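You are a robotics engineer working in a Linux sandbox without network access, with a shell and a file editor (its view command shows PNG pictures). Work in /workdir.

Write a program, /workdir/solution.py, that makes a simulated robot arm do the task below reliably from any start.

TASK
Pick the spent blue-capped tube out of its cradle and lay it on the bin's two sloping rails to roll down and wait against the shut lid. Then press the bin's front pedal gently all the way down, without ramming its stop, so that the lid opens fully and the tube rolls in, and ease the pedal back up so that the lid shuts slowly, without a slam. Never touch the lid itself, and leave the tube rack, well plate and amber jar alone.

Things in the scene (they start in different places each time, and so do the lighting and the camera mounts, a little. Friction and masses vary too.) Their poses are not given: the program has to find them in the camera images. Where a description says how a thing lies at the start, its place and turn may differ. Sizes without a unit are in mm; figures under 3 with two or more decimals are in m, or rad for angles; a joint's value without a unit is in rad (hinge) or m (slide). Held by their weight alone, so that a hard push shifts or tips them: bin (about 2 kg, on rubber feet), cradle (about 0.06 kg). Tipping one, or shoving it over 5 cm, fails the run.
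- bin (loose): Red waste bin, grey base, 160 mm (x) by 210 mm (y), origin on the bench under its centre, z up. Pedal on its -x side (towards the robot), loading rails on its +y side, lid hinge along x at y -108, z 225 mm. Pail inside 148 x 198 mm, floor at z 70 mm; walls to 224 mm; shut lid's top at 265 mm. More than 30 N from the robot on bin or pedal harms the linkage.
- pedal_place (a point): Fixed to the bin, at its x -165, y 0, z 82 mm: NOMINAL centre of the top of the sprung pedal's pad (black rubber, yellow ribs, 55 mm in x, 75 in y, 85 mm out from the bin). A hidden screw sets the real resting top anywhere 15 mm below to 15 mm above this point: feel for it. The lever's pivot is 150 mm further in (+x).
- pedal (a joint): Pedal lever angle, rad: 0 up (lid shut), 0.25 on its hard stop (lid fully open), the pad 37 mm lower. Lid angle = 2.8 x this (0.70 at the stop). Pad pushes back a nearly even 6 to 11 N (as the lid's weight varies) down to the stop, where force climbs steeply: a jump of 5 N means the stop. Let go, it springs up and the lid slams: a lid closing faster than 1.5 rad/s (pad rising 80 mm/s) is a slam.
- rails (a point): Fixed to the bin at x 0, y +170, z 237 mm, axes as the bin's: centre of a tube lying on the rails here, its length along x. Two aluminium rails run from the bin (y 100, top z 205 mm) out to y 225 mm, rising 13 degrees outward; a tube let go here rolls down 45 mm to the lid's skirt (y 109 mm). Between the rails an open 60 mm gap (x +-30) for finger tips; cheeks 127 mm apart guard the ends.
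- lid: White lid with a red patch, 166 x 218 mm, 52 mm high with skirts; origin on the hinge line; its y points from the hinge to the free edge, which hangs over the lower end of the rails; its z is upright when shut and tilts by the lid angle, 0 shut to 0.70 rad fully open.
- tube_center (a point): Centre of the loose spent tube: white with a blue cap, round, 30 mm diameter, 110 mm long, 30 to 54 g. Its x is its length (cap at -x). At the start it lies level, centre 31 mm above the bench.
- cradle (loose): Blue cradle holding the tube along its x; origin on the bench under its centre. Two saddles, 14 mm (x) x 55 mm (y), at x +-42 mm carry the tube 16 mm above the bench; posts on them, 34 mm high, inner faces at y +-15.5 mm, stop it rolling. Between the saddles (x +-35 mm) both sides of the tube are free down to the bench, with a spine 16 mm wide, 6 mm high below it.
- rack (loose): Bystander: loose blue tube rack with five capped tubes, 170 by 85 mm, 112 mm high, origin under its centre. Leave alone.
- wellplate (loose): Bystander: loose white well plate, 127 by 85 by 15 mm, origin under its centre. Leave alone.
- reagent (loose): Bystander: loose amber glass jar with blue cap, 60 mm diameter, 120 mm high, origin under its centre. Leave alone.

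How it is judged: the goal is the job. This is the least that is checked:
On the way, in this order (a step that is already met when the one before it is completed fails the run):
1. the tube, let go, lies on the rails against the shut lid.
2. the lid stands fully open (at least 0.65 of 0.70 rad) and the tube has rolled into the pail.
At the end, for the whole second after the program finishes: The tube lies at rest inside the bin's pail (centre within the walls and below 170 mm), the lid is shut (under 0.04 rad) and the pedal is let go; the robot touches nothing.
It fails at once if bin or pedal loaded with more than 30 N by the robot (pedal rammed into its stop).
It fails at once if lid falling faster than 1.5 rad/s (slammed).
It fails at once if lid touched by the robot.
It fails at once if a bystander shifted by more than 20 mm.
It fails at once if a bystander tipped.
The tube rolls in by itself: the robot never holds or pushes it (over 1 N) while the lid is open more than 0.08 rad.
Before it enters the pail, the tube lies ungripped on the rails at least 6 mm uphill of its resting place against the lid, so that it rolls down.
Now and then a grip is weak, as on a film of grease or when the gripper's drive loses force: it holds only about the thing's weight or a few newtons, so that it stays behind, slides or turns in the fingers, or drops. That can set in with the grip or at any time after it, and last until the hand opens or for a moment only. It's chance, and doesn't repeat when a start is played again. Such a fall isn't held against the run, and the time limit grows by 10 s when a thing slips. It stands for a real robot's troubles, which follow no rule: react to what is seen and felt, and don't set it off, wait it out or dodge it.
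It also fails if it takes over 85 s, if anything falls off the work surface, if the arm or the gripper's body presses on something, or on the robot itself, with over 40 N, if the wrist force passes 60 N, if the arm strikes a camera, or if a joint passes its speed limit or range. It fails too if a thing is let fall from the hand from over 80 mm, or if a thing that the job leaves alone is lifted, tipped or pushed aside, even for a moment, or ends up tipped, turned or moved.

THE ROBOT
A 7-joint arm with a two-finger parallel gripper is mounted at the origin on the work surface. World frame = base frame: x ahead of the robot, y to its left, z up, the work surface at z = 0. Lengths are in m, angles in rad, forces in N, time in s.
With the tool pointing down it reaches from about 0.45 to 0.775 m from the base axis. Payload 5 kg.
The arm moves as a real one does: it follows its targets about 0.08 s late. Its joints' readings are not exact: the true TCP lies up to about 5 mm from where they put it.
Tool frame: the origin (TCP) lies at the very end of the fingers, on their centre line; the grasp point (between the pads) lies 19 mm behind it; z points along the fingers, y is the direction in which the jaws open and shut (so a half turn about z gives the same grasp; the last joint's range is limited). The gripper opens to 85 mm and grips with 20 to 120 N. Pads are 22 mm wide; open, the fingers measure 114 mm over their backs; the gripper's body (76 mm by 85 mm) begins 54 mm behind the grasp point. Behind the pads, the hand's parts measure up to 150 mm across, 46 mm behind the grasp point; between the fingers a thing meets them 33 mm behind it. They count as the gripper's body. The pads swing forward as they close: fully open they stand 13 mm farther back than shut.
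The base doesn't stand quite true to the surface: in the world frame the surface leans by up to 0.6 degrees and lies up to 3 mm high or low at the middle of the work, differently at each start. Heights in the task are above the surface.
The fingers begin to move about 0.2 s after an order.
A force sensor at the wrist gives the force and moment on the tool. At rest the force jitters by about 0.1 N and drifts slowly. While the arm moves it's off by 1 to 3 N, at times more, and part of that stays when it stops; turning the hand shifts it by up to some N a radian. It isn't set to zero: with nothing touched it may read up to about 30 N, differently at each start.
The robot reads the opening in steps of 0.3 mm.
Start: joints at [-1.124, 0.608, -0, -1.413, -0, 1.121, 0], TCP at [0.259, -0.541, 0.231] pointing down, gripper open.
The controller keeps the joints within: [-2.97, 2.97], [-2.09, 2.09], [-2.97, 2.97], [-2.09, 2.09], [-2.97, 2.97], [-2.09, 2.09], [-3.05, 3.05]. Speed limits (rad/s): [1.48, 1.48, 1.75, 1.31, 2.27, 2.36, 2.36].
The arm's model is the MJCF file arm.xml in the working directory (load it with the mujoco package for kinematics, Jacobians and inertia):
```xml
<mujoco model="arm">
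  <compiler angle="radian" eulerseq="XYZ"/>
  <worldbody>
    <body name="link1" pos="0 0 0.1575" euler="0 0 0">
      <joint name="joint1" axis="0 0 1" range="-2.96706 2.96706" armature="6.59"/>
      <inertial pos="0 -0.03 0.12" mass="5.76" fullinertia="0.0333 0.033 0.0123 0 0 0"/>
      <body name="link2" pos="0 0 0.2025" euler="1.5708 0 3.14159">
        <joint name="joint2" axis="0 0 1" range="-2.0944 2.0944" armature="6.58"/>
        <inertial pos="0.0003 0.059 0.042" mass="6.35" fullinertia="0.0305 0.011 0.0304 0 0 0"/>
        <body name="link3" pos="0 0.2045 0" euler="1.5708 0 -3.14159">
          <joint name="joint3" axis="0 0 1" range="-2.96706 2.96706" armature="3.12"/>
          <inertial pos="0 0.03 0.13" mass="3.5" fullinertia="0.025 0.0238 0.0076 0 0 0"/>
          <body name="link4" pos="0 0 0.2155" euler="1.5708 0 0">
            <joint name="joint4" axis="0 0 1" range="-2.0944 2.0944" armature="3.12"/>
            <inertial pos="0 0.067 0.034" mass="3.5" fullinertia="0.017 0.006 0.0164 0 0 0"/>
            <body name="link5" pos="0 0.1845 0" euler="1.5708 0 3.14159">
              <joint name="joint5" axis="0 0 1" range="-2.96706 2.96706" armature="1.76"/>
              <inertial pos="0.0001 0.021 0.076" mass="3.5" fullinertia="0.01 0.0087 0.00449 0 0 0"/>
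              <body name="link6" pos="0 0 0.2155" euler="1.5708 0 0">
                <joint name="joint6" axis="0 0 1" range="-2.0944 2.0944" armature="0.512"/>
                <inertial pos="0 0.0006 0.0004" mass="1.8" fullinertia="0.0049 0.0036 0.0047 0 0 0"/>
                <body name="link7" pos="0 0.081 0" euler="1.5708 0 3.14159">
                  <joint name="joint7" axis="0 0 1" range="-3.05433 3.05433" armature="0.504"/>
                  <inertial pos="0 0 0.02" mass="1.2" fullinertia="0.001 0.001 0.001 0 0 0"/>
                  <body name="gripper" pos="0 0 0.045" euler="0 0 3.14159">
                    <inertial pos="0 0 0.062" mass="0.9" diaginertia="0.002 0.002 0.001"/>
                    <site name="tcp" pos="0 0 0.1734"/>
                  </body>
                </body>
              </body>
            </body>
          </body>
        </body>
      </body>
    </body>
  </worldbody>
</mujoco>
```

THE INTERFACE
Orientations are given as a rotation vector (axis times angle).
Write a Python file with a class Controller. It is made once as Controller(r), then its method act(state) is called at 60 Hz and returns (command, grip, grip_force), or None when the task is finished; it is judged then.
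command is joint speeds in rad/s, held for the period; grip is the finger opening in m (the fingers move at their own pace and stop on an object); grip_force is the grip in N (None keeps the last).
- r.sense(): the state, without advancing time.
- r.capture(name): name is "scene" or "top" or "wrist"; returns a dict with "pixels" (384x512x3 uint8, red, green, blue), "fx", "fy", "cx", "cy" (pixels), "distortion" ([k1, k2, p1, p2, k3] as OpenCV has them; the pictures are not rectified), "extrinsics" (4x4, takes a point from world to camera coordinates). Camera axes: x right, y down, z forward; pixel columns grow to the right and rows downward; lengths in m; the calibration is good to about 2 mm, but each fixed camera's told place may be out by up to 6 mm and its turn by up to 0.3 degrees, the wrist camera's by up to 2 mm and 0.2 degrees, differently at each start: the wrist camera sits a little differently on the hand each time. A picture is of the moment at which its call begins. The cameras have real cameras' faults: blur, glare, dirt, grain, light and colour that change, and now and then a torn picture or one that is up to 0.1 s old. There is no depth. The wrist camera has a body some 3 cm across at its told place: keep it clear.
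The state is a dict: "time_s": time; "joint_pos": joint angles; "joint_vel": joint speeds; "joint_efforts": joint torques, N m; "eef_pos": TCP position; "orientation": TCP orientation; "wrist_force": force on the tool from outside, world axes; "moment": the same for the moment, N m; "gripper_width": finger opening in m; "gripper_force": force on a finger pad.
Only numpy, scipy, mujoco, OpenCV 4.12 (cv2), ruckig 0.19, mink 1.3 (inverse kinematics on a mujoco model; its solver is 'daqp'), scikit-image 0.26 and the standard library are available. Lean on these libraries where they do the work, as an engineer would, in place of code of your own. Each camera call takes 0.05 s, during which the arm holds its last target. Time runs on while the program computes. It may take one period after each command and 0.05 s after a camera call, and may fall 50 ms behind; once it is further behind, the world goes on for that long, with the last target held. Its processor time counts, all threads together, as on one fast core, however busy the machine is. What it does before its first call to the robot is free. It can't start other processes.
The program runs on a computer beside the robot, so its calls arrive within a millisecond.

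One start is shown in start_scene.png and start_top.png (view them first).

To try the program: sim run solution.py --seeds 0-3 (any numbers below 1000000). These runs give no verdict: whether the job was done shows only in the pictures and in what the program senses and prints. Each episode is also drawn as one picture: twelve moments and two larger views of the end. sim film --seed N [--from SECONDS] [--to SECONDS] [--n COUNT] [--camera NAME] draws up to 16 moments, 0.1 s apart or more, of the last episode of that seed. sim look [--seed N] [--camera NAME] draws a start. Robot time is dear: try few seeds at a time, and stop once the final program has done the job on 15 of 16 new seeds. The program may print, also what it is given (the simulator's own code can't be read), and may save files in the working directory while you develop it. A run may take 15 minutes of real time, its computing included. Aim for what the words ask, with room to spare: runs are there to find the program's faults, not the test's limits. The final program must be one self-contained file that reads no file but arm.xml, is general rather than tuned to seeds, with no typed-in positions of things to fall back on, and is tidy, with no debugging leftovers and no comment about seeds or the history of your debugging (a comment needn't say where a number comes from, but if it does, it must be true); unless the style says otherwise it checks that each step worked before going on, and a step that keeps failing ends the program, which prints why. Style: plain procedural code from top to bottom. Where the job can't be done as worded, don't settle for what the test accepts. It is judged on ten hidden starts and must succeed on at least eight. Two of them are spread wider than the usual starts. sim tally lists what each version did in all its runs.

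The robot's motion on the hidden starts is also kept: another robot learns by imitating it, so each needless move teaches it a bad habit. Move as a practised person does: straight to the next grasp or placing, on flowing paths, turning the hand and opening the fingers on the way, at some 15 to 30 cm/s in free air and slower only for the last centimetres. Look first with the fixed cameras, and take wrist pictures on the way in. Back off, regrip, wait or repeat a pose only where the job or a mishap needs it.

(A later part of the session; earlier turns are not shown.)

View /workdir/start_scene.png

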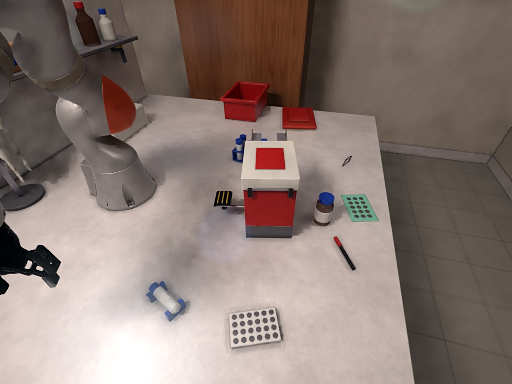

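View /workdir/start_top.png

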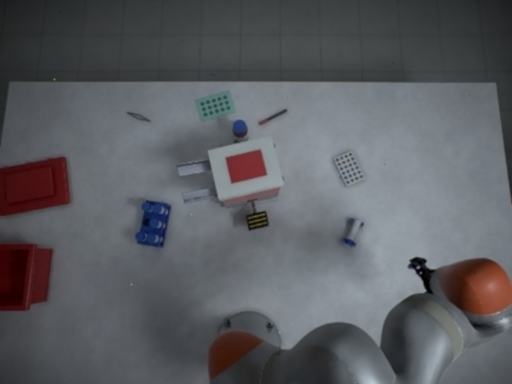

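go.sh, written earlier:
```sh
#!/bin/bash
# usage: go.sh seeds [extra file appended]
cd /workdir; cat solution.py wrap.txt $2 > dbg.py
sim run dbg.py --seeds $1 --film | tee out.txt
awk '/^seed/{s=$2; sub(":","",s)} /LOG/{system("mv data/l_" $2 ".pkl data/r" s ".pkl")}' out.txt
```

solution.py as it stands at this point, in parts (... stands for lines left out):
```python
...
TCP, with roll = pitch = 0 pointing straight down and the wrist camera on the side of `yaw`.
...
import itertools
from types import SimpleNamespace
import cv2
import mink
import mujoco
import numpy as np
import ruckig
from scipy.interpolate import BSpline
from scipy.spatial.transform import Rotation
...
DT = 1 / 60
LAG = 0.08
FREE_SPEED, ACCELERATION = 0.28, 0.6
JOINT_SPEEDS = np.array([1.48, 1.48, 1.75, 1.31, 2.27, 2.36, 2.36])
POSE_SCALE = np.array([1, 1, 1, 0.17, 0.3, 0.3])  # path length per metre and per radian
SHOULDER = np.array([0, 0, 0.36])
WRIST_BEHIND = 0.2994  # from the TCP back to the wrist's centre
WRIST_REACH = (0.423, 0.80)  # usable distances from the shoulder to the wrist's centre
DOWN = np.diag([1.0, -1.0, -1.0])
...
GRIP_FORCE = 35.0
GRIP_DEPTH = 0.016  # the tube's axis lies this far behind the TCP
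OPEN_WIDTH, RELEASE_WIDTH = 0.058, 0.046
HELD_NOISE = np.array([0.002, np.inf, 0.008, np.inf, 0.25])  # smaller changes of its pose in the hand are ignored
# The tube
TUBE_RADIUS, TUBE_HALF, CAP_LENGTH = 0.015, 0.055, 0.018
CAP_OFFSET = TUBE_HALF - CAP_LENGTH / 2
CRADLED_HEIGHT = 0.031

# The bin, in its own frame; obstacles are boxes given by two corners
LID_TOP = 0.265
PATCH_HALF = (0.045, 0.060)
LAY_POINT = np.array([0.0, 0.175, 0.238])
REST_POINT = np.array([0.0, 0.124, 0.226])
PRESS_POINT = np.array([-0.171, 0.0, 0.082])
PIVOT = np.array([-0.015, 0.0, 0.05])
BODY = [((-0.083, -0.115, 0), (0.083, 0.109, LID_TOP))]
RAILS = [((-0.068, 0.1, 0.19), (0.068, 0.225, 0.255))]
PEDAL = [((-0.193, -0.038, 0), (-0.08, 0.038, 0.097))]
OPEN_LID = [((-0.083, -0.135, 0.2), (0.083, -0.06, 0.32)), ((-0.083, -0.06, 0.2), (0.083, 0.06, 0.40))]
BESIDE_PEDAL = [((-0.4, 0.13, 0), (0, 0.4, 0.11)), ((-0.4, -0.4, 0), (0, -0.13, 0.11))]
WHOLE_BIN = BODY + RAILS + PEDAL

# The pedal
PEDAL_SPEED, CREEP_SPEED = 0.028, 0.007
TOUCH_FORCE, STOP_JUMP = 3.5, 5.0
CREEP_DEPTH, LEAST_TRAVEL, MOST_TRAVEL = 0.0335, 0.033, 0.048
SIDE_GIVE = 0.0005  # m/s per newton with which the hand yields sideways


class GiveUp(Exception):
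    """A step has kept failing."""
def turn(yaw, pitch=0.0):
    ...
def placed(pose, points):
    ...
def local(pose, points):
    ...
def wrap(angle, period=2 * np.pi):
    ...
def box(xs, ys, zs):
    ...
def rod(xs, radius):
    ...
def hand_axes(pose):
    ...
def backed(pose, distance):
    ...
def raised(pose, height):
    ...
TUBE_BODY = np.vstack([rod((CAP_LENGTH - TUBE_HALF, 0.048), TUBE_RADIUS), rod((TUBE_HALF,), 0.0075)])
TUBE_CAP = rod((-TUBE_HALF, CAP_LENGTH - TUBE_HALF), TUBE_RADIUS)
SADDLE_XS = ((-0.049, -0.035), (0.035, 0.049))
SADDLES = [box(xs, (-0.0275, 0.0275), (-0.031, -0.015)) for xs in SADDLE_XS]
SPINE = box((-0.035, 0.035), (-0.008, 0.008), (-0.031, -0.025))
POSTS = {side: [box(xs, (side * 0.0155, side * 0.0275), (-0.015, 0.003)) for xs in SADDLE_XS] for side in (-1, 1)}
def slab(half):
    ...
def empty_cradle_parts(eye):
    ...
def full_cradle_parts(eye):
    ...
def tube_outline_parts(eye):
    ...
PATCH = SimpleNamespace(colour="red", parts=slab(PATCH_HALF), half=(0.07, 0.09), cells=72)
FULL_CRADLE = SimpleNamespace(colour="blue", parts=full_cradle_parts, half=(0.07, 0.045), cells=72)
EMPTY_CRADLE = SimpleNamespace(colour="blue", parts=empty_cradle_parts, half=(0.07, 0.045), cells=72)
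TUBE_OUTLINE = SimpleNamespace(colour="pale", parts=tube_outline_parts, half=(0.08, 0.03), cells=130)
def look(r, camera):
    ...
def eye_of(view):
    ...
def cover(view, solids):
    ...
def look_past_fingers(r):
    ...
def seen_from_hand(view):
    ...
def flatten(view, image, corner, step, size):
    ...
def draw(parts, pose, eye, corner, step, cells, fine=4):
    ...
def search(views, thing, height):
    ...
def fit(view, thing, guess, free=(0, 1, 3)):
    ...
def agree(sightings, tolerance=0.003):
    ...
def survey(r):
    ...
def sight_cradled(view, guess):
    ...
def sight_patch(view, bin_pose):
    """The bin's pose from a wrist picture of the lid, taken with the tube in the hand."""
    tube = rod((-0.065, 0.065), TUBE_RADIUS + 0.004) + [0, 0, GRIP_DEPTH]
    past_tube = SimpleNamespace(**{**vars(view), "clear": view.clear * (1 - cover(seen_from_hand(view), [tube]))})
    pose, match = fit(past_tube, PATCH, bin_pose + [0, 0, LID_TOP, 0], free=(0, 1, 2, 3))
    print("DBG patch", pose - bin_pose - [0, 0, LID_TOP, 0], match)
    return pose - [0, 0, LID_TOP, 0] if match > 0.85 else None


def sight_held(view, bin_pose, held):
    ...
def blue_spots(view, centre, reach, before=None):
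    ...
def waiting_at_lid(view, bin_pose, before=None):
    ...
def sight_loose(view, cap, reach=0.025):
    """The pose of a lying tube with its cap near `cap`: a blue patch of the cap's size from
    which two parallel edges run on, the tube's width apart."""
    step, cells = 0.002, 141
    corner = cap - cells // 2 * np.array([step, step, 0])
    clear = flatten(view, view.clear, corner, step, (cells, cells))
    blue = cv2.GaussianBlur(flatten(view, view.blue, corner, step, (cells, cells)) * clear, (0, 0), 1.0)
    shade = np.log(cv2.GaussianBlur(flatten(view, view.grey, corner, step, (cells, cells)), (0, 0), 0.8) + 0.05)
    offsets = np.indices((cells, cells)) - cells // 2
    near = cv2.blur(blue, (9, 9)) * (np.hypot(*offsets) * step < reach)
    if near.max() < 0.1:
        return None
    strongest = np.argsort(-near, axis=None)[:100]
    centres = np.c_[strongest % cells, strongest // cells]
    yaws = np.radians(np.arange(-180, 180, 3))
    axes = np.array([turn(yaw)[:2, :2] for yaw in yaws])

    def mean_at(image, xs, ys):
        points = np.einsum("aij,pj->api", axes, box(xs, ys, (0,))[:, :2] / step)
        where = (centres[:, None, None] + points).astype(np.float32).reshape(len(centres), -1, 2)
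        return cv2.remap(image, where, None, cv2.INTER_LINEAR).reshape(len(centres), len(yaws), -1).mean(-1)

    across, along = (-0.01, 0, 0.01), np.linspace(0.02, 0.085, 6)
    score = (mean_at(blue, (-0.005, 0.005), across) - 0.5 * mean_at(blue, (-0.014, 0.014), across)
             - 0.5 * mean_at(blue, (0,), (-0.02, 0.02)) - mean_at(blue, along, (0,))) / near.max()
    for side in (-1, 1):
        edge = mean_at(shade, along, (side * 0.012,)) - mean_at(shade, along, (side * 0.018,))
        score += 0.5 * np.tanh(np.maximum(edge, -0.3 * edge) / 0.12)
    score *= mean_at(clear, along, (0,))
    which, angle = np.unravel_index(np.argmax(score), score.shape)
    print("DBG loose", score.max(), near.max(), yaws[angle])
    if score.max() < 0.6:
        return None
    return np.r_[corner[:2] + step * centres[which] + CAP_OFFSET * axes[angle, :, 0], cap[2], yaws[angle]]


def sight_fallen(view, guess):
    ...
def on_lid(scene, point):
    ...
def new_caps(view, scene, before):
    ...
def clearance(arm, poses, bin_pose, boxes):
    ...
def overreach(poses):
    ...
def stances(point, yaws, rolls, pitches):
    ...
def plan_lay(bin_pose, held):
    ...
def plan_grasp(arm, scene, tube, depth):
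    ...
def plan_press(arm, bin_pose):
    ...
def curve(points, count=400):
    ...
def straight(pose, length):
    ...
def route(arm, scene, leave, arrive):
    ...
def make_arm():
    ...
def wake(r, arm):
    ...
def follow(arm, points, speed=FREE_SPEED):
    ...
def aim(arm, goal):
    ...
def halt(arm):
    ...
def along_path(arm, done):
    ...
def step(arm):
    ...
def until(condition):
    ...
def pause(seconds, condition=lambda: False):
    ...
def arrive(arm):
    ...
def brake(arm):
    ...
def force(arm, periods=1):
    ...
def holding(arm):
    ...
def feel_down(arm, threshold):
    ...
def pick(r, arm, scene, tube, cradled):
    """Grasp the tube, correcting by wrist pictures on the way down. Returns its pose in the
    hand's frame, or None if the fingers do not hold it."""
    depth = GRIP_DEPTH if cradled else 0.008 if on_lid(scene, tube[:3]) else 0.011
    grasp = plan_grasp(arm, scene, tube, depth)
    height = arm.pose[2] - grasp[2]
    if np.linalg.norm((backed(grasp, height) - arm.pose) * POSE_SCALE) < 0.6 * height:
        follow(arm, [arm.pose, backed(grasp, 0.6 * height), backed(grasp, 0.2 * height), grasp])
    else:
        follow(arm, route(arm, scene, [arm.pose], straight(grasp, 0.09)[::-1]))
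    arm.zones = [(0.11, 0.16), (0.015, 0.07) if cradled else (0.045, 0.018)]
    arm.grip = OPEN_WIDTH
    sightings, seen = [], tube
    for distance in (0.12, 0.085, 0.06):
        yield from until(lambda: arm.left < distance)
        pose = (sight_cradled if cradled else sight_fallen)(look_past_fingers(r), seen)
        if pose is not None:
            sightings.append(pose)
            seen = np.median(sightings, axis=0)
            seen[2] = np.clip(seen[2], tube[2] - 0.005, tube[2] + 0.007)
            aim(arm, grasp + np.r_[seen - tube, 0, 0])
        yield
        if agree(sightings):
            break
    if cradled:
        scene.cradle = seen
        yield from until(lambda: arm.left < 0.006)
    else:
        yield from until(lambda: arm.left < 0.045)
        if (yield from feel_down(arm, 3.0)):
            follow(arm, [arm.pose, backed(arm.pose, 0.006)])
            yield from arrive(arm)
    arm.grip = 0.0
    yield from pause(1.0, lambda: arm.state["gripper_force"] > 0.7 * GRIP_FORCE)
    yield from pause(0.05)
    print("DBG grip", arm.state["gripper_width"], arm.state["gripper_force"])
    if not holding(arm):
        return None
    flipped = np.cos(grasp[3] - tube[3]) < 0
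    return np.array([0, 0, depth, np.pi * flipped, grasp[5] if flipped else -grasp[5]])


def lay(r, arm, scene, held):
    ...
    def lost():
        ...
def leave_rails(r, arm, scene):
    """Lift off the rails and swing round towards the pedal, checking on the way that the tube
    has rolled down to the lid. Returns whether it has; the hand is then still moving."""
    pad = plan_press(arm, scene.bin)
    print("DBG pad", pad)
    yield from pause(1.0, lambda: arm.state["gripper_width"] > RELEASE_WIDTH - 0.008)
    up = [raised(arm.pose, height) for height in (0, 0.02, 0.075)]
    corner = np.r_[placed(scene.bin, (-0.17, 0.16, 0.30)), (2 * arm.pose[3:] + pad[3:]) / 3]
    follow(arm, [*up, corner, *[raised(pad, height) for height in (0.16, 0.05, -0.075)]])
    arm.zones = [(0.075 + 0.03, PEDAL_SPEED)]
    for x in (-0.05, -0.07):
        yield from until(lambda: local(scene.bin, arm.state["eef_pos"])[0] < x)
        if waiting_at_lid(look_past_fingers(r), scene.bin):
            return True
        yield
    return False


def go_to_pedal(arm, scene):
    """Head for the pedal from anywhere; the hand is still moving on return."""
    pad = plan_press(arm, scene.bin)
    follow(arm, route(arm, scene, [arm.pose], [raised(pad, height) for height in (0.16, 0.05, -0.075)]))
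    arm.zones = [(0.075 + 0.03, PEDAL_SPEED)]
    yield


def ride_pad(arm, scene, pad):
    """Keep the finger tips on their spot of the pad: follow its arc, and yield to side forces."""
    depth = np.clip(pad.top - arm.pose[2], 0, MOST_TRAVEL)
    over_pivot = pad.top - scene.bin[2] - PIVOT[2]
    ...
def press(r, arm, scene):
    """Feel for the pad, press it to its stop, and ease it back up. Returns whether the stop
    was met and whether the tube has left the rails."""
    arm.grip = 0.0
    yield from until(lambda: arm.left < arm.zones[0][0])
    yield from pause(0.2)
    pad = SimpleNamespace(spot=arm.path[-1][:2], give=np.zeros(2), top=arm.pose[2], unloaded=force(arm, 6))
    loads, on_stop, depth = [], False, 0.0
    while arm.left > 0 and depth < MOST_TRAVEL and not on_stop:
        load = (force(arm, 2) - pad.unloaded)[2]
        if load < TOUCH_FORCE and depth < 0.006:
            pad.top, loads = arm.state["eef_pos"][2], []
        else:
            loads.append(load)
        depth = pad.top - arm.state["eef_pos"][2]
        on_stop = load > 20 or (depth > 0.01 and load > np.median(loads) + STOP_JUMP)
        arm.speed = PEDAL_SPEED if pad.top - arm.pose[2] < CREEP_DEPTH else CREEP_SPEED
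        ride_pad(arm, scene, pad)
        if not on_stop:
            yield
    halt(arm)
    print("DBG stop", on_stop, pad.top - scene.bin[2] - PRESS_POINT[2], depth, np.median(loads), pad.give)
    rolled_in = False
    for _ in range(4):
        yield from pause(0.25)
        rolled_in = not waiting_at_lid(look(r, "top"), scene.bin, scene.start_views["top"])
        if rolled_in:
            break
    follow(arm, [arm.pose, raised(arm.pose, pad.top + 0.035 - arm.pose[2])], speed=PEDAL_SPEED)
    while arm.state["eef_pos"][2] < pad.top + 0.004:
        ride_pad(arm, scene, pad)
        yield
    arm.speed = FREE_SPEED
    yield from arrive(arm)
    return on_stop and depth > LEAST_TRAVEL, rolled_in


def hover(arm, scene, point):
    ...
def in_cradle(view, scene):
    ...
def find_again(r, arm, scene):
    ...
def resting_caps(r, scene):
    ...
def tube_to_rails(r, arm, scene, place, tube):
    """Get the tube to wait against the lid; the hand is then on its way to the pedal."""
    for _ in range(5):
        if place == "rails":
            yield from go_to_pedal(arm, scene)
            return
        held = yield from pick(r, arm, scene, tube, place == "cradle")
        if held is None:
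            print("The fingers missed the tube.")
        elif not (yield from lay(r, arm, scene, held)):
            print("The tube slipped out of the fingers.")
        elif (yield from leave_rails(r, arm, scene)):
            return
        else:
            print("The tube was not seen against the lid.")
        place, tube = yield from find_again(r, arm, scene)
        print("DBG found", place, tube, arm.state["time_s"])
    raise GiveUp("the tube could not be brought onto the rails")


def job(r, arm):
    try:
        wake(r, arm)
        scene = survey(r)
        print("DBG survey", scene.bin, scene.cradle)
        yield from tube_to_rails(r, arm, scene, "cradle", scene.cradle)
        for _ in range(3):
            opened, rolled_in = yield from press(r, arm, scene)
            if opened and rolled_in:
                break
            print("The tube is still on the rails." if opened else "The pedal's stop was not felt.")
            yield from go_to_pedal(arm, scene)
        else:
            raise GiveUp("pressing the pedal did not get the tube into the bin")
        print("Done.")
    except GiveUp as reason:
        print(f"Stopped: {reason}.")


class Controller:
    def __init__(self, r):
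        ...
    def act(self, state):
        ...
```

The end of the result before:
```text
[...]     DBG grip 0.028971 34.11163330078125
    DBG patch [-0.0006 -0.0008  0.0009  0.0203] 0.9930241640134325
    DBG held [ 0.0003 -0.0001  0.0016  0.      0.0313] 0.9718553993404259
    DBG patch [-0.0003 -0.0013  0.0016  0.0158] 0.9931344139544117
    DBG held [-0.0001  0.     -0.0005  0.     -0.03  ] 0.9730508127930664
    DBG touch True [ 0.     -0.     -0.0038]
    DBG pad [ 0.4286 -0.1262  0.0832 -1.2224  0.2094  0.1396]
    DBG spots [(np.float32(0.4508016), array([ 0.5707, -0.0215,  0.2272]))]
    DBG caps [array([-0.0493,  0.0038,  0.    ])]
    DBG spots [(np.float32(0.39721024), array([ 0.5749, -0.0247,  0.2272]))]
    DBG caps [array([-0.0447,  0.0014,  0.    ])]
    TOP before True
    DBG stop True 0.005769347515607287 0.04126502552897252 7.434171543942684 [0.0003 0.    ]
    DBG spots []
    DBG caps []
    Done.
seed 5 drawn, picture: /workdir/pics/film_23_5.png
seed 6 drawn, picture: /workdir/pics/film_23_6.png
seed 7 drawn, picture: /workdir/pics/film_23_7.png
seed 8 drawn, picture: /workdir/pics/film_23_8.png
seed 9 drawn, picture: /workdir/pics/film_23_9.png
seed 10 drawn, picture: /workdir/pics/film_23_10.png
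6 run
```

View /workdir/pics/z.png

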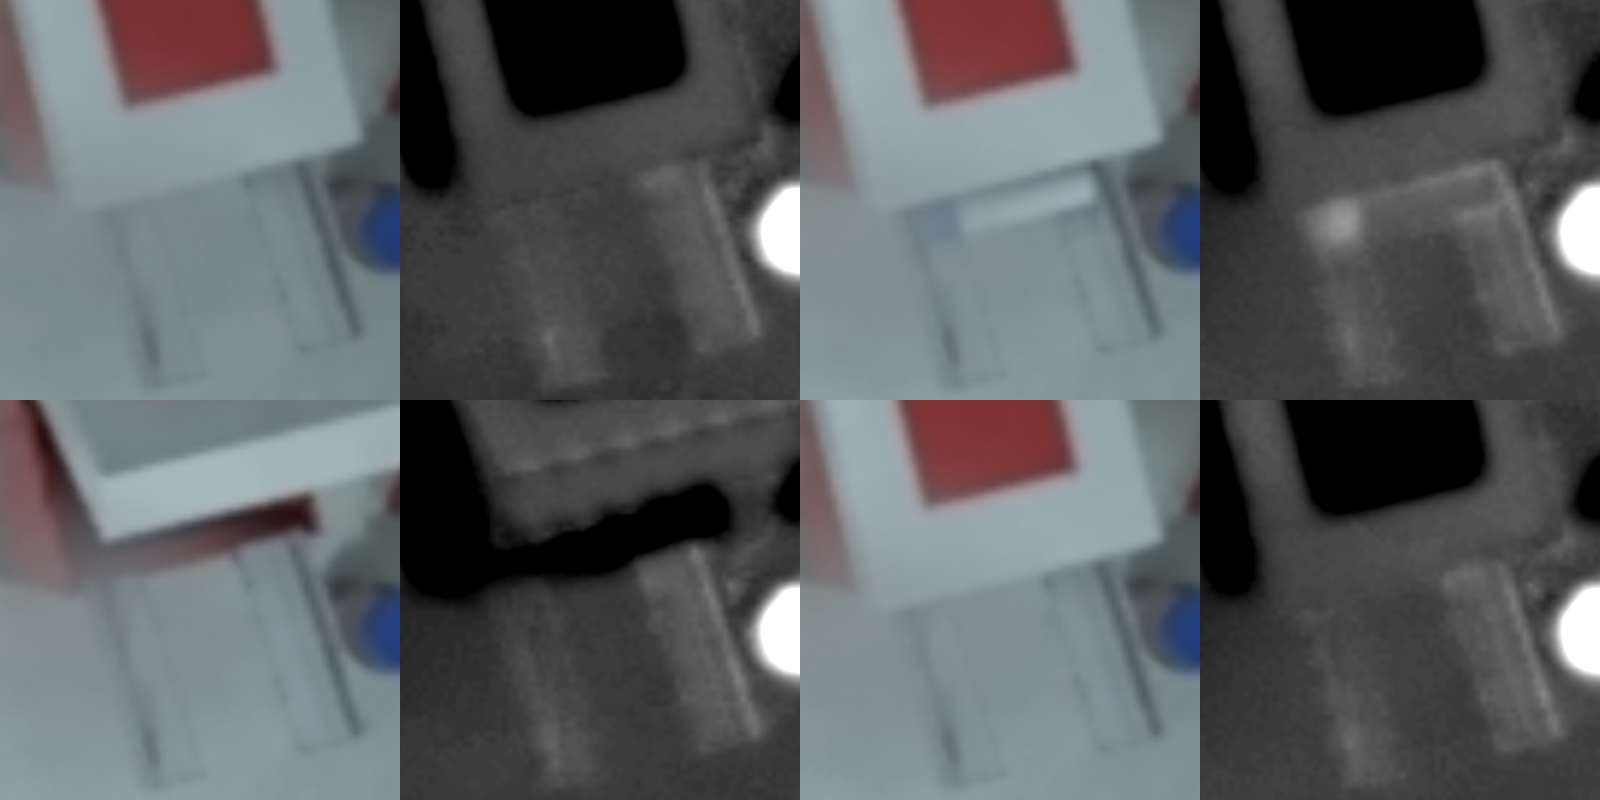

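```bash
cd /workdir; python lg.py 9; sim film --seed 7 --from 10 --to 16 --n 8 --camera top;  sim film --seed 7 --from 7.5 --to 16 --n 12 --camera scene
```

View /workdir/pics/plot.png

View /workdir/pics/film_23_7.png

```text
picture: /workdir/pics/part_1_7.png
picture: /workdir/pics/part_2_7.png
```

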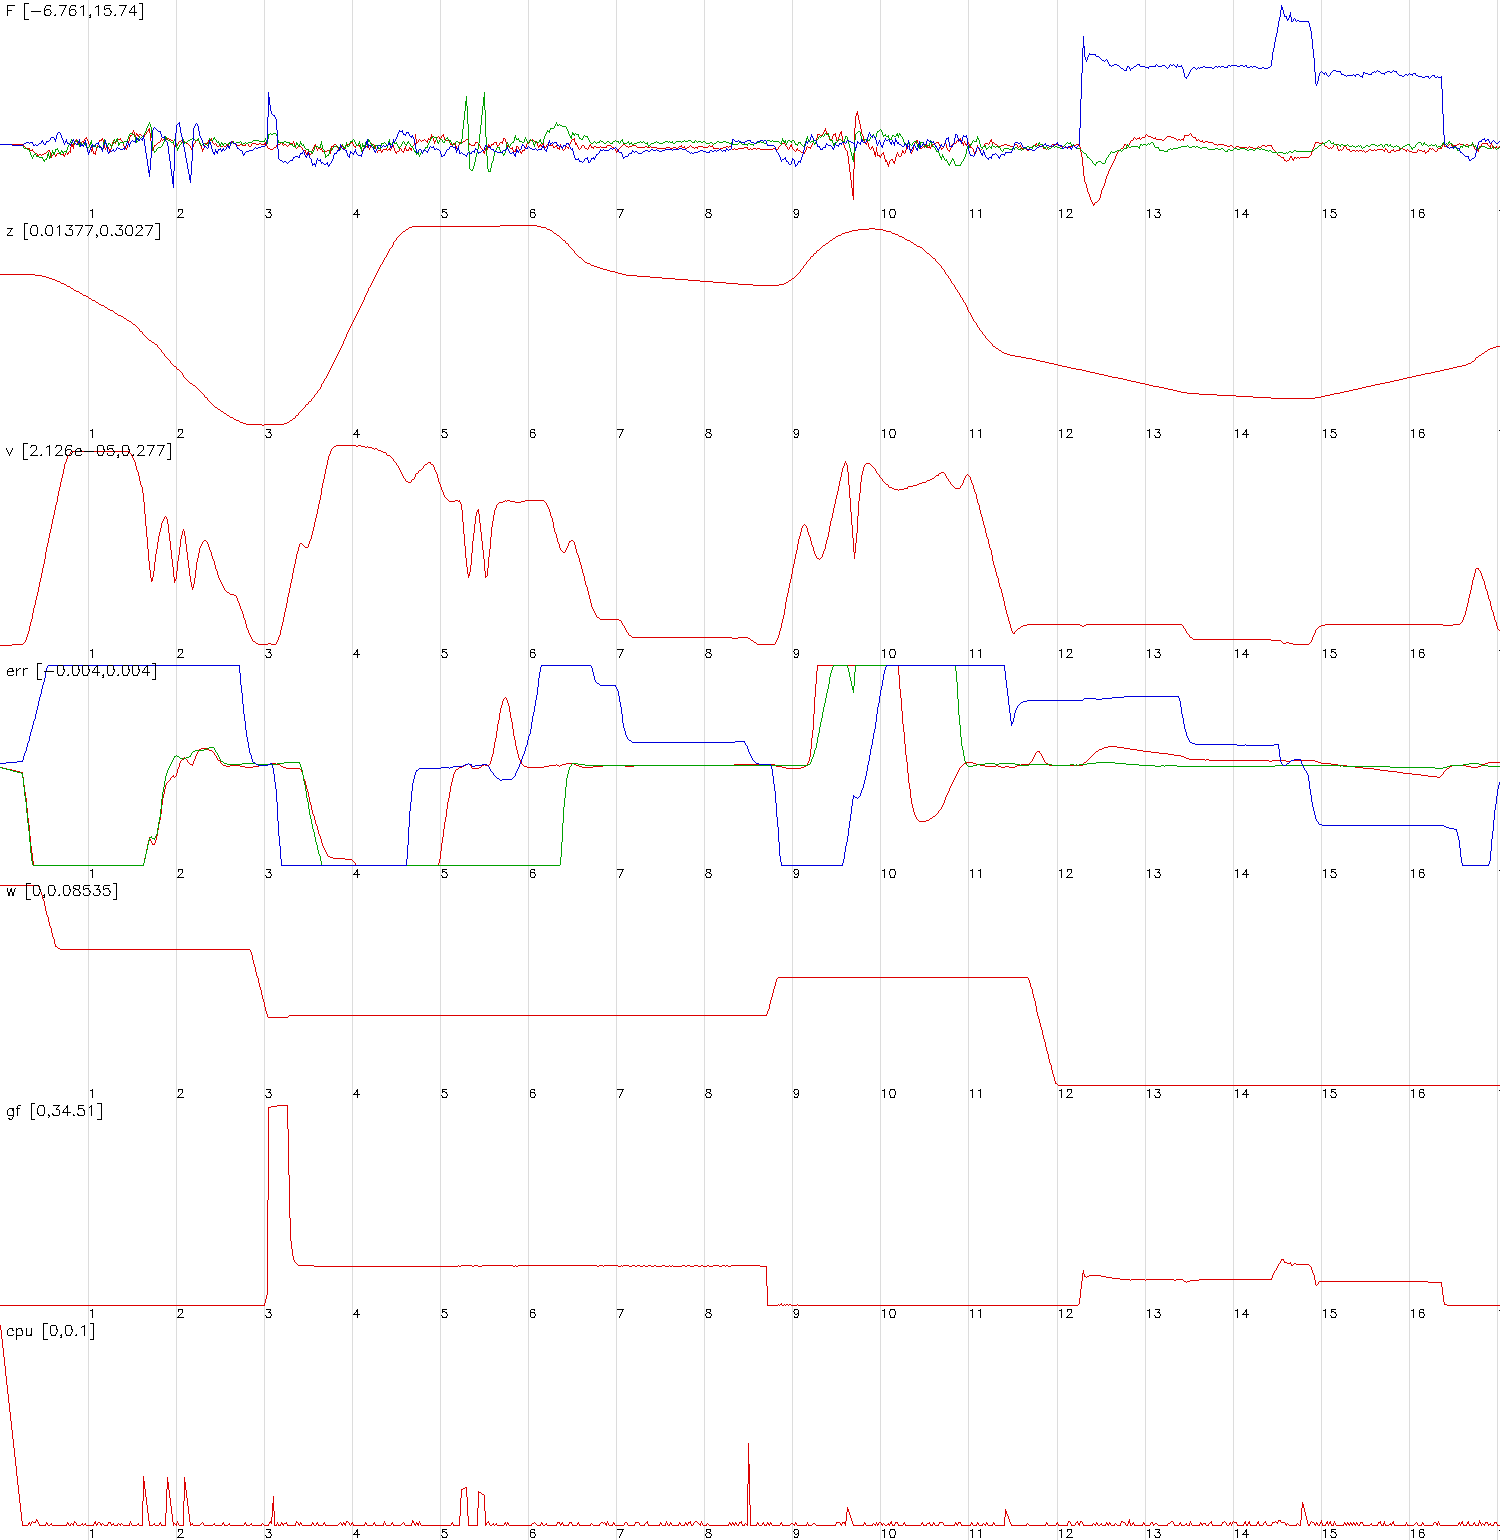

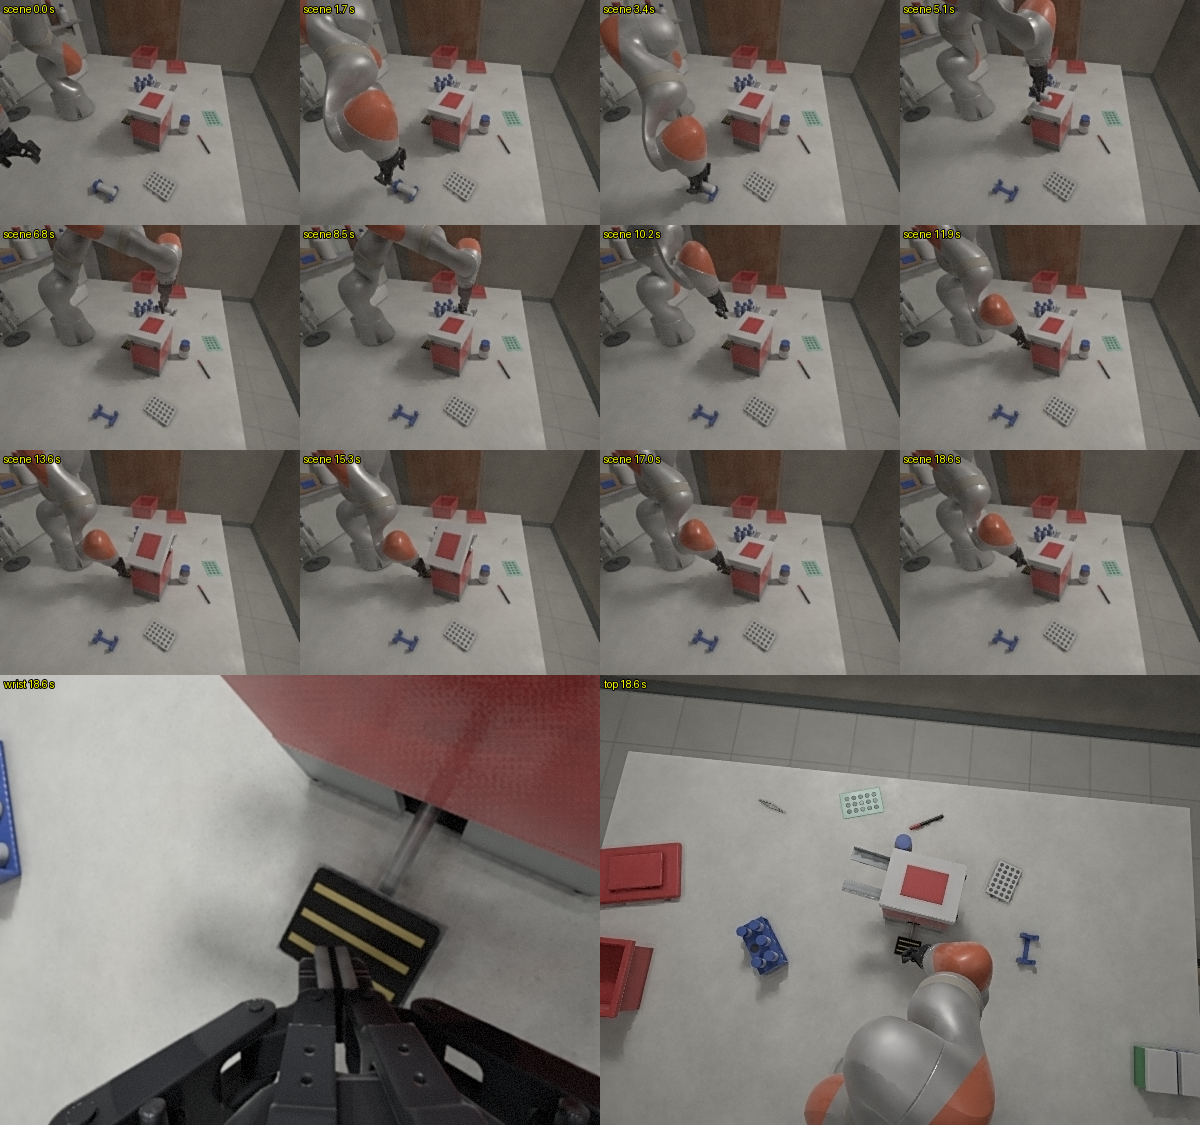

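```bash
cd /workdir; cat > ed.py <<'E'
s=open('solution.py').read()
def rep(a,b):
    global s
    assert s.count(a)==1,(s.count(a),a)
    s=s.replace(a,b)
def save(): open('solution.py','w').write(s)
E
python - <<'E'
exec(open('ed.py').read())
rep("LAY_POINT = np.array([0.0, 0.175, 0.238])","LAY_POINT = np.array([0.0, 0.177, 0.2385])")
rep("PATCH_HALF = (0.045, 0.060)\n","PATCH_HALF = (0.045, 0.060)\nPATCH_CENTRE = np.array([0, 0, 0.268, 0])  # at the height at which wrist pictures show it\n")
rep("""bin_pose + [0, 0, LID_TOP, 0], free=(0, 1, 2, 3))
    print("DBG patch", pose - bin_pose - [0, 0, LID_TOP, 0], match)
    return pose - [0, 0, LID_TOP, 0] if""","""bin_pose + PATCH_CENTRE, free=(0, 1, 2, 3))
    print("DBG patch", pose - bin_pose - PATCH_CENTRE, match)
    return pose - PATCH_CENTRE if""")
rep("tube[2] - 0.005, tube[2] + 0.007)","tube[2] - 0.009, tube[2] + 0.009)")
rep("""    while arm.state["eef_pos"][2] < pad.top + 0.004:
        ride_pad(arm, scene, pad)
        yield
    arm.speed = FREE_SPEED
    yield from arrive(arm)
    return on_stop and depth > LEAST_TRAVEL, rolled_in
""","""    rising = []
    while arm.state["eef_pos"][2] < pad.top + 0.004:
        rising.append((arm.state["eef_pos"][2], force(arm, 2)[2]))
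        ride_pad(arm, scene, pad)
        yield
    let_go_at = max((height for height, push in rising if push > force(arm, 2)[2] + 2.5), default=0.0)
    print("DBG let go", let_go_at - pad.top)
    arm.speed = FREE_SPEED
    yield from arrive(arm)
    if not on_stop or depth < LEAST_TRAVEL:
        return "the pedal did not go down to its stop"
    if not rolled_in:
        return "the tube is still on the rails"
    if let_go_at < pad.top - 0.003:
        return "the lid did not shut"
    return None
""")
rep("""ease it back up. Returns whether the stop
    was met and whether the tube has left the rails.""","""ease it back up.
    Returns what went wrong, or None.""")
rep("""        for _ in range(3):
            opened, rolled_in = yield from press(r, arm, scene)
            if opened and rolled_in:
                break
            print("The tube is still on the rails." if opened else "The pedal's stop was not felt.")
            yield from go_to_pedal(arm, scene)
        else:
            raise GiveUp("pressing the pedal did not get the tube into the bin")
        print("Done.")
""","""        trouble = yield from press(r, arm, scene)
        if trouble:
            print(f"Pressing again: {trouble}.")
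            head_for_pedal(arm, scene)
            trouble = yield from press(r, arm, scene)
        if trouble:
            raise GiveUp(trouble)
        print("Done: the tube is in the bin and the lid is shut.")
""")
rep('''def go_to_pedal(arm, scene):
    """Head for the pedal from anywhere; the hand is still moving on return."""
    pad = plan_press(arm, scene.bin)
    follow(arm, route(arm, scene, [arm.pose], [raised(pad, height) for height in (0.16, 0.05, -0.075)]))
    arm.zones = [(0.075 + 0.03, PEDAL_SPEED)]
    yield
''','''def head_for_pedal(arm, scene):
    """Set off for the pedal from wherever the hand is."""
    pad = plan_press(arm, scene.bin)
    down = [raised(pad, height) for height in PEDAL_DESCENT]
    if np.hypot(*(arm.pose - pad)[:2]) < 0.02:
        follow(arm, [arm.pose, np.r_[arm.pose[:2], down[-1][2], arm.pose[3:]]])
    else:
        follow(arm, route(arm, scene, [arm.pose], down))
    arm.zones = [PEDAL_ZONE]
''')
rep("yield from go_to_pedal(arm, scene)","head_for_pedal(arm, scene)")
rep("""for height in (0.16, 0.05, -0.075)]])
    arm.zones = [(0.075 + 0.03, PEDAL_SPEED)]""","""for height in PEDAL_DESCENT]])
    arm.zones = [PEDAL_ZONE]""")
rep("TOUCH_FORCE, STOP","PEDAL_DESCENT = (0.16, 0.05, -0.075)  # heights of the path's last control poses over the nominal pad\nPEDAL_ZONE = (0.033 - PEDAL_DESCENT[-1], PEDAL_SPEED)  # slow from well above the highest pad\nTOUCH_FORCE, STOP")
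rep("""    return np.r_[corner[:2] + step * centres[which] + CAP_OFFSET * axes[angle, :, 0], cap[2], yaws[angle]]
""","""    pose = np.r_[corner[:2] + step * centres[which], cap[2], yaws[angle]]
    eye = local(pose, eye_of(view))
    hidden = 0.8 * TUBE_RADIUS * max(0, eye[0] / eye[2])  # seen from the body's side, the cap seems farther off
    return np.r_[placed(pose, (CAP_OFFSET + hidden, 0, 0)), pose[3]]
""")
save()
E
cat > drop.tpl <<'E'
_Outer = Controller
class Controller(_Outer):
    t0 = None
    def act(s, st):
        out = super().act(st)
        p = st['eef_pos']; a = s.c.arm
        if s.t0 is None and a.grip == 0 and 0.02 < st['gripper_width'] < .035 and st['gripper_force'] > 1 and (COND):
            s.t0 = st['time_s']; print('FORCED DROP', s.t0, p)
        if out is not None and s.t0 is not None and st['time_s'] < s.t0 + 0.2:
            return out[0], 0.036, out[2]
        return out
E
d(){ sed "s/COND/$2/" drop.tpl > drop.txt; ./go.sh $1 drop.txt | grep -v -e patch -e held -e 'DBG caps'; }
d 11 "True"; d 12 "p[2]>0.04"; d 13 "p[2]>0.14"; d 14 "p[2]>0.29"
```

```text
seed 11: ran (22.38 s, 0.07 s of it while the program computed)
  peaks (forces smoothed over 0.04 s; joint_speed as a share of its limit): {'wrist_N': 14.06, 'joint_speed': 0.7}
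  printed:
    LOG f75aac
    DBG survey [ 0.6375 -0.1064  0.     -0.235 ] [ 0.4741 -0.4614  0.031   0.1338]
    DBG grasp [ 0.4741 -0.4614  0.015   0.1338  0.      0.    ] 0.17781074510007908
    DBG cradle [ 0.0049  0.0007 -0.0168  0.0127] 0.9490881329841124
    DBG cradle [ 0.0006 -0.0005 -0.0007  0.0075] 0.9563858205863287
    DBG cradle [-0.0015 -0.0009  0.0032 -0.0008] 0.9570080004714523
    FORCED DROP 3.0333 [ 0.479  -0.4611  0.006 ]
    DBG grip 0.028971 34.28858399391174
    The tube slipped out of the fingers.
    DBG in cradle 0.9471606046759555 0.2939767449489571
    DBG found cradle [ 0.4763 -0.464   0.022   0.1519] 4.9
    DBG grasp [ 0.4763 -0.464   0.006   0.1519  0.      0.    ] 0.17830988515236204
    DBG cradle [ 0.0021  0.0009  0.0045 -0.0001] 0.9531167390397054
    DBG cradle [-0.0004 -0.0002 -0.0012 -0.0007] 0.9520328002445207
    DBG grip 0.028971 34.285866022109985
    DBG touch False [ 0.     -0.     -0.0074]
    DBG pad [ 0.4756 -0.0621  0.0783  0.2886  0.     -0.1396]
    DBG spots [(np.float32(0.45986572), array([0.6238, 0.0286, 0.2223]))]
    DBG stop True -0.006352880840662781 0.04155501373382544 8.172611461385236 [ 0.0004 -0.0003]
    DBG spots [(np.float32(0.24081506), array([ 0.7451, -0.0213,  0.2223]))]
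    DBG let go 0.00024664545243321956
    Done: the tube is in the bin and the lid is shut.
seed 11 drawn, picture: /workdir/pics/film_24_11.png
1 run
seed 12: ran (32.68 s, 0.1 s of it while the program computed)
  peaks (forces smoothed over 0.04 s; joint_speed as a share of its limit): {'wrist_N': 38.86, 'joint_speed': 0.67}
  printed:
    LOG 9b7f6f
    DBG survey [ 0.5902 -0.0114  0.     -0.1606] [ 0.4852 -0.298   0.031   0.3651]
    DBG grasp [ 0.4852 -0.298   0.015   0.3651  0.      0.    ] 0.09616492629315851
    DBG cradle [ 0.0008 -0.0013  0.0028  0.0291] 0.9549245487937856
    DBG cradle [-0.0007 -0.0009 -0.0009 -0.0042] 0.9568053410039726
    DBG grip 0.028971 34.170053601264954
    FORCED DROP 3.7833 [ 0.4856 -0.2997  0.0417]
    The tube slipped out of the fingers.
    DBG in cradle 0.49982255080507215 0.841978373024228
    DBG spots []
    DBG spots [(np.float32(0.17062701), array([ 0.504 , -0.282 ,  0.0174]))]
    DBG spots []
    DBG spots [(np.float32(0.22309859), array([ 0.4489, -0.2983,  0.0174])), (np.float32(0.51425844), array([ 0.5217, -0.2697,  0.0174]))]
    DBG spots []
    DBG spots [(np.float32(0.18440318), array([ 0.5045, -0.2817,  0.0174]))]
    DBG spots []
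    DBG spots [(np.float32(0.22998884), array([ 0.4487, -0.2985,  0.0174])), (np.float32(0.5197951), array([ 0.5217, -0.2697,  0.0174]))]
    DBG spots []
    DBG in cradle 0.5096784602861489 0.8075837930925598
    DBG loose 1.2903104 0.42396733 -3.0892327760299634
    DBG found loose [ 0.4726 -0.2741  0.0174 -3.0892] 7.15
    DBG grasp [ 0.4726 -0.2741  0.0064  0.0524  0.      0.    ] 0.07311401858184113
    DBG loose 1.2001572 0.4264147 -3.0892327760299634
    DBG loose 1.2331555 0.4226173 -3.0892327760299634
    DBG grip 0.0 0.0
    The fingers missed the tube.
    DBG in cradle 0.4250222460378504 0.780641433407572
    DBG spots []
    DBG spots []
    DBG spots []
    DBG spots [(np.float32(0.23219839), array([ 0.4487, -0.2985,  0.0174])), (np.float32(0.5116703), array([ 0.5217, -0.2697,  0.0174]))]
    DBG spots []
    DBG spots []
    DBG spots []
    DBG spots [(np.float32(0.22638232), array([ 0.4487, -0.2985,  0.0174])), (np.float32(0.5104414), array([ 0.5217, -0.2697,  0.0174]))]
    DBG spots []
    DBG in cradle 0.4899038788890695 0.784061306665841
    DBG loose 1.2295998 0.40894237 -2.199114857512855
    DBG found loose [ 0.4987 -0.3269  0.0174 -2.1991] 12.9833
    DBG grasp [ 0.4987 -0.3269  0.0064  0.9425  0.      0.    ] 0.11591573093952848
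    DBG loose 1.0773263 0.4129352 -3.141592653589793
    DBG loose 1.181451 0.40984607 1.2566370614359172
    DBG loose 1.2321529 0.3984493 2.827433388230814
    DBG grip 0.012789 18.466349691152573
    The fingers missed the tube.
    DBG in cradle 0.0 0.9266752562905561
    DBG spots []
    DBG spots [(np.float32(0.32783023), array([ 0.5164, -0.2871,  0.0174]))]
    DBG spots []
    DBG spots [(np.float32(0.5064122), array([ 0.4684, -0.3227,  0.0174])), (np.float32(0.60614026), array([ 0.5373, -0.2832,  0.0174]))]
    DBG spots []
    DBG spots [(np.float32(0.32399023), array([ 0.517 , -0.2874,  0.0174]))]
    DBG spots []
    DBG spots [(np.float32(0.5058501), array([ 0.4683, -0.3225,  0.0174])), (np.float32(0.60699964), array([ 0.5371, -0.283 ,  0.0174]))]
    DBG spots []
    DBG in cradle 0.0 0.9331235566279593
    DBG loose 1.3044738 0.45050818 -0.3665191429188092
    DBG found loose [ 0.5277 -0.3245  0.0174 -0.3665] 18.2167
    DBG grasp [ 0.5277 -0.3245  0.0064 -0.3665  0.      0.    ] 0.1130760750948826
    DBG loose 1.4434597 0.509511 -0.3141592653589793
    DBG loose 1.4212117 0.5050403 -0.3141592653589793
    DBG grip 0.0 0.0
    The fingers missed the tube.
    DBG in cradle 0.5147085353115685 0.8331021758509827
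    DBG spots []
    DBG spots [(np.float32(0.3193323), array([ 0.5297, -0.2826,  0.0174]))]
    DBG spots []
    DBG spots [(np.float32(0.45962065), array([ 0.4767, -0.3411,  0.0174])), (np.float32(0.5765474), array([ 0.537 , -0.2826,  0.0174]))]
    DBG spots []
    DBG spots [(np.float32(0.3196408), array([ 0.5295, -0.2824,  0.0174]))]
    DBG spots []
    DBG spots [(np.float32(0.46007317), array([ 0.4767, -0.3411,  0.0174])), (np.float32(0.58042455), array([ 0.5371, -0.2828,  0.0174]))]
    DBG spots []
    DBG in cradle 0.255625323733322 0.9135199521604628
    DBG loose 1.181563 0.4746186 2.9321531433504737
    DBG found loose [ 0.4885 -0.2708  0.0174  2.9322] 25.15
    DBG grasp [ 0.4885 -0.2708  0.0064 -0.2094  0.      0.    ] 0.06750621552416314
    DBG loose 1.2034187 0.4742006 3.036872898470133
    DBG loose 1.1502299 0.47142503 2.9321531433504737
    DBG grip 0.0 0.0
    The fingers missed the tube.
    DBG in cradle 0.4712507426141107 0.9318089039070485
    DBG spots []
    DBG spots []
    DBG spots []
    DBG spots [(np.float32(0.53665185), array([ 0.4707, -0.3173,  0.0174])), (np.float32(0.61665356), array([ 0.5369, -0.2826,  0.0174]))]
    DBG spots []
    DBG spots []
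    DBG spots []
    DBG spots [(np.float32(0.53432685), array([ 0.4707, -0.3173,  0.0174])), (np.float32(0.61212677), array([ 0.5367, -0.2825,  0.0174]))]
    DBG spots []
    DBG in cradle 0.2814289725576491 0.9175072956625532
    DBG loose 1.1542146 0.46222666 2.9321531433504737
    DBG found loose [ 0.4877 -0.2729  0.0174  2.9322] 31.3333
    Stopped: the tube could not be brought onto the rails.
seed 12 drawn, picture: /workdir/pics/film_25_12.png
1 run
seed 13: ran (10.07 s, 0.07 s of it while the program computed)
  peaks (forces smoothed over 0.04 s; joint_speed as a share of its limit): {'wrist_N': 3.48, 'joint_speed': 0.7}
  printed:
    LOG 0889b8
    DBG survey [ 0.6599 -0.0899  0.     -0.1236] [ 0.5011 -0.3155  0.031   0.6207]
    DBG grasp [ 0.5011 -0.3155  0.015   0.6207  0.      0.    ] 0.04509394179017722
    DBG cradle [ 0.002  -0.0032 -0.0006  0.0175] 0.9571970642538158
    DBG cradle [ 0.001  -0.0004 -0.0062  0.0067] 0.9593035165077589
    DBG cradle [-0.0011 -0.0009 -0.0049 -0.0083] 0.9550477191367465
    DBG grip 0.028971 34.260056018829346
    FORCED DROP 4.4083 [ 0.5167 -0.3004  0.1412]
    The tube slipped out of the fingers.
    DBG in cradle 0.46640390706583 0.9809046066162088
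    DBG spots [(np.float32(0.14062563), array([ 0.5832, -0.2107,  0.28  ]))]
    DBG spots [(np.float32(0.15732849), array([ 0.6375, -0.2515,  0.0081]))]
    DBG spots [(np.float32(0.1801794), array([ 0.5174, -0.024 ,  0.28  ]))]
    DBG spots [(np.float32(0.5649418), array([ 0.5041, -0.303 ,  0.0081])), (np.float32(0.74238986), array([ 0.6225, -0.2007,  0.0081])), (np.float32(0.26601315), array([0.3559, 0.355 , 0.0081]))]
    DBG spots [(np.float32(0.13558416), array([ 0.5791, -0.2126,  0.28  ]))]
    DBG spots [(np.float32(0.15733507), array([ 0.6332, -0.2544,  0.0081]))]
    DBG spots [(np.float32(0.16923998), array([ 0.5183, -0.0254,  0.28  ]))]
    DBG spots [(np.float32(0.56625855), array([ 0.5043, -0.3029,  0.0081])), (np.float32(0.7458081), array([ 0.6227, -0.2012,  0.0081])), (np.float32(0.25194928), array([0.3566, 0.3529, 0.0081]))]
    DBG spots []
    DBG in cradle 0.0 0.0
    DBG loose 1.3552028 0.42303312 -3.0892327760299634
    DBG found loose [ 0.5885 -0.2098  0.0081 -3.0892] 8.725
    DBG grasp [ 0.5937 -0.2096 -0.0016  0.0524  0.     -0.4887] -0.025387192881681234
    Stopped: the tube lies where the hand cannot get at it.
seed 13 drawn, picture: /workdir/pics/film_26_13.png
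1 run
seed 14: ran (23.4 s, 0.08 s of it while the program computed)
  peaks (forces smoothed over 0.04 s; joint_speed as a share of its limit): {'wrist_N': 15.0, 'joint_speed': 0.6}
  printed:
    LOG e27b2b
    DBG survey [ 0.5883 -0.0069  0.      0.1837] [ 0.5631 -0.2926  0.031   0.5011]
    DBG grasp [ 0.5631 -0.2926  0.015   0.5011  0.      0.    ] 0.07371386341307812
    DBG cradle [ 0.0042 -0.0066  0.0005  0.0383] 0.9598131912829039
    DBG cradle [-0.0005 -0.0012 -0.0009 -0.0057] 0.9578033172376655
    DBG grip 0.028971 34.22182738780975
    FORCED DROP 5.0833 [ 0.5669 -0.1961  0.2912]
    The tube slipped out of the fingers.
    DBG in cradle 0.0 0.8190045964357275
    DBG spots []
    DBG spots [(np.float32(0.31112835), array([ 0.5756, -0.2867,  0.0151]))]
    DBG spots [(np.float32(0.49726412), array([0.4695, 0.0693, 0.28  ]))]
    DBG spots [(np.float32(0.5465174), array([ 0.5884, -0.2714,  0.0151])), (np.float32(0.5599869), array([0.2888, 0.5041, 0.0151]))]
    DBG spots [(np.float32(0.502134), array([0.4783, 0.1096, 0.28  ]))]
    DBG spots [(np.float32(0.28479916), array([ 0.5753, -0.287 ,  0.0151])), (np.float32(0.5230415), array([0.5099, 0.146 , 0.0151]))]
    DBG spots []
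    DBG spots [(np.float32(0.5857252), array([ 0.587 , -0.2722,  0.0151]))]
    DBG spots [(np.float32(0.4961425), array([0.5128, 0.12  , 0.226 ]))]
    DBG spots [(np.float32(0.22825016), array([0.4918, 0.1121, 0.226 ]))]
    DBG in cradle 0.37032182605276537 0.9863571197292217
    DBG loose 1.275495 0.44568312 -3.141592653589793
    DBG found loose [ 0.5533 -0.275   0.0151 -3.1416] 11.4
    DBG grasp [ 0.5533 -0.275   0.0041  0.      0.      0.    ] 0.05226410056706343
    DBG loose 1.2165648 0.45642918 -3.141592653589793
    DBG loose 1.2163608 0.46154085 -3.141592653589793
    DBG grip 0.0 0.0
    The fingers missed the tube.
    DBG in cradle 0.45321165835613364 0.987085508589799
    DBG spots []
    DBG spots [(np.float32(0.40524843), array([0.3983, 0.0975, 0.0151]))]
    DBG spots []
    DBG spots [(np.float32(0.5731589), array([ 0.588 , -0.2714,  0.0151]))]
    DBG spots []
    DBG spots [(np.float32(0.45892784), array([0.3983, 0.0975, 0.0151]))]
    DBG spots []
    DBG spots [(np.float32(0.5761085), array([ 0.5847, -0.2743,  0.0151]))]
    DBG spots []
    DBG in cradle 0.0 0.0
    DBG loose 1.5846046 0.42542532 0.15707963267948966
    DBG found loose [0.4473 0.1049 0.0151 0.1571] 22.05
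    DBG grasp [ 0.448   0.1051  0.0041  0.1571  0.     -0.0698] -0.03424842622848559
    Stopped: the tube lies where the hand cannot get at it.
seed 14 drawn, picture: /workdir/pics/film_27_14.png
1 run
```

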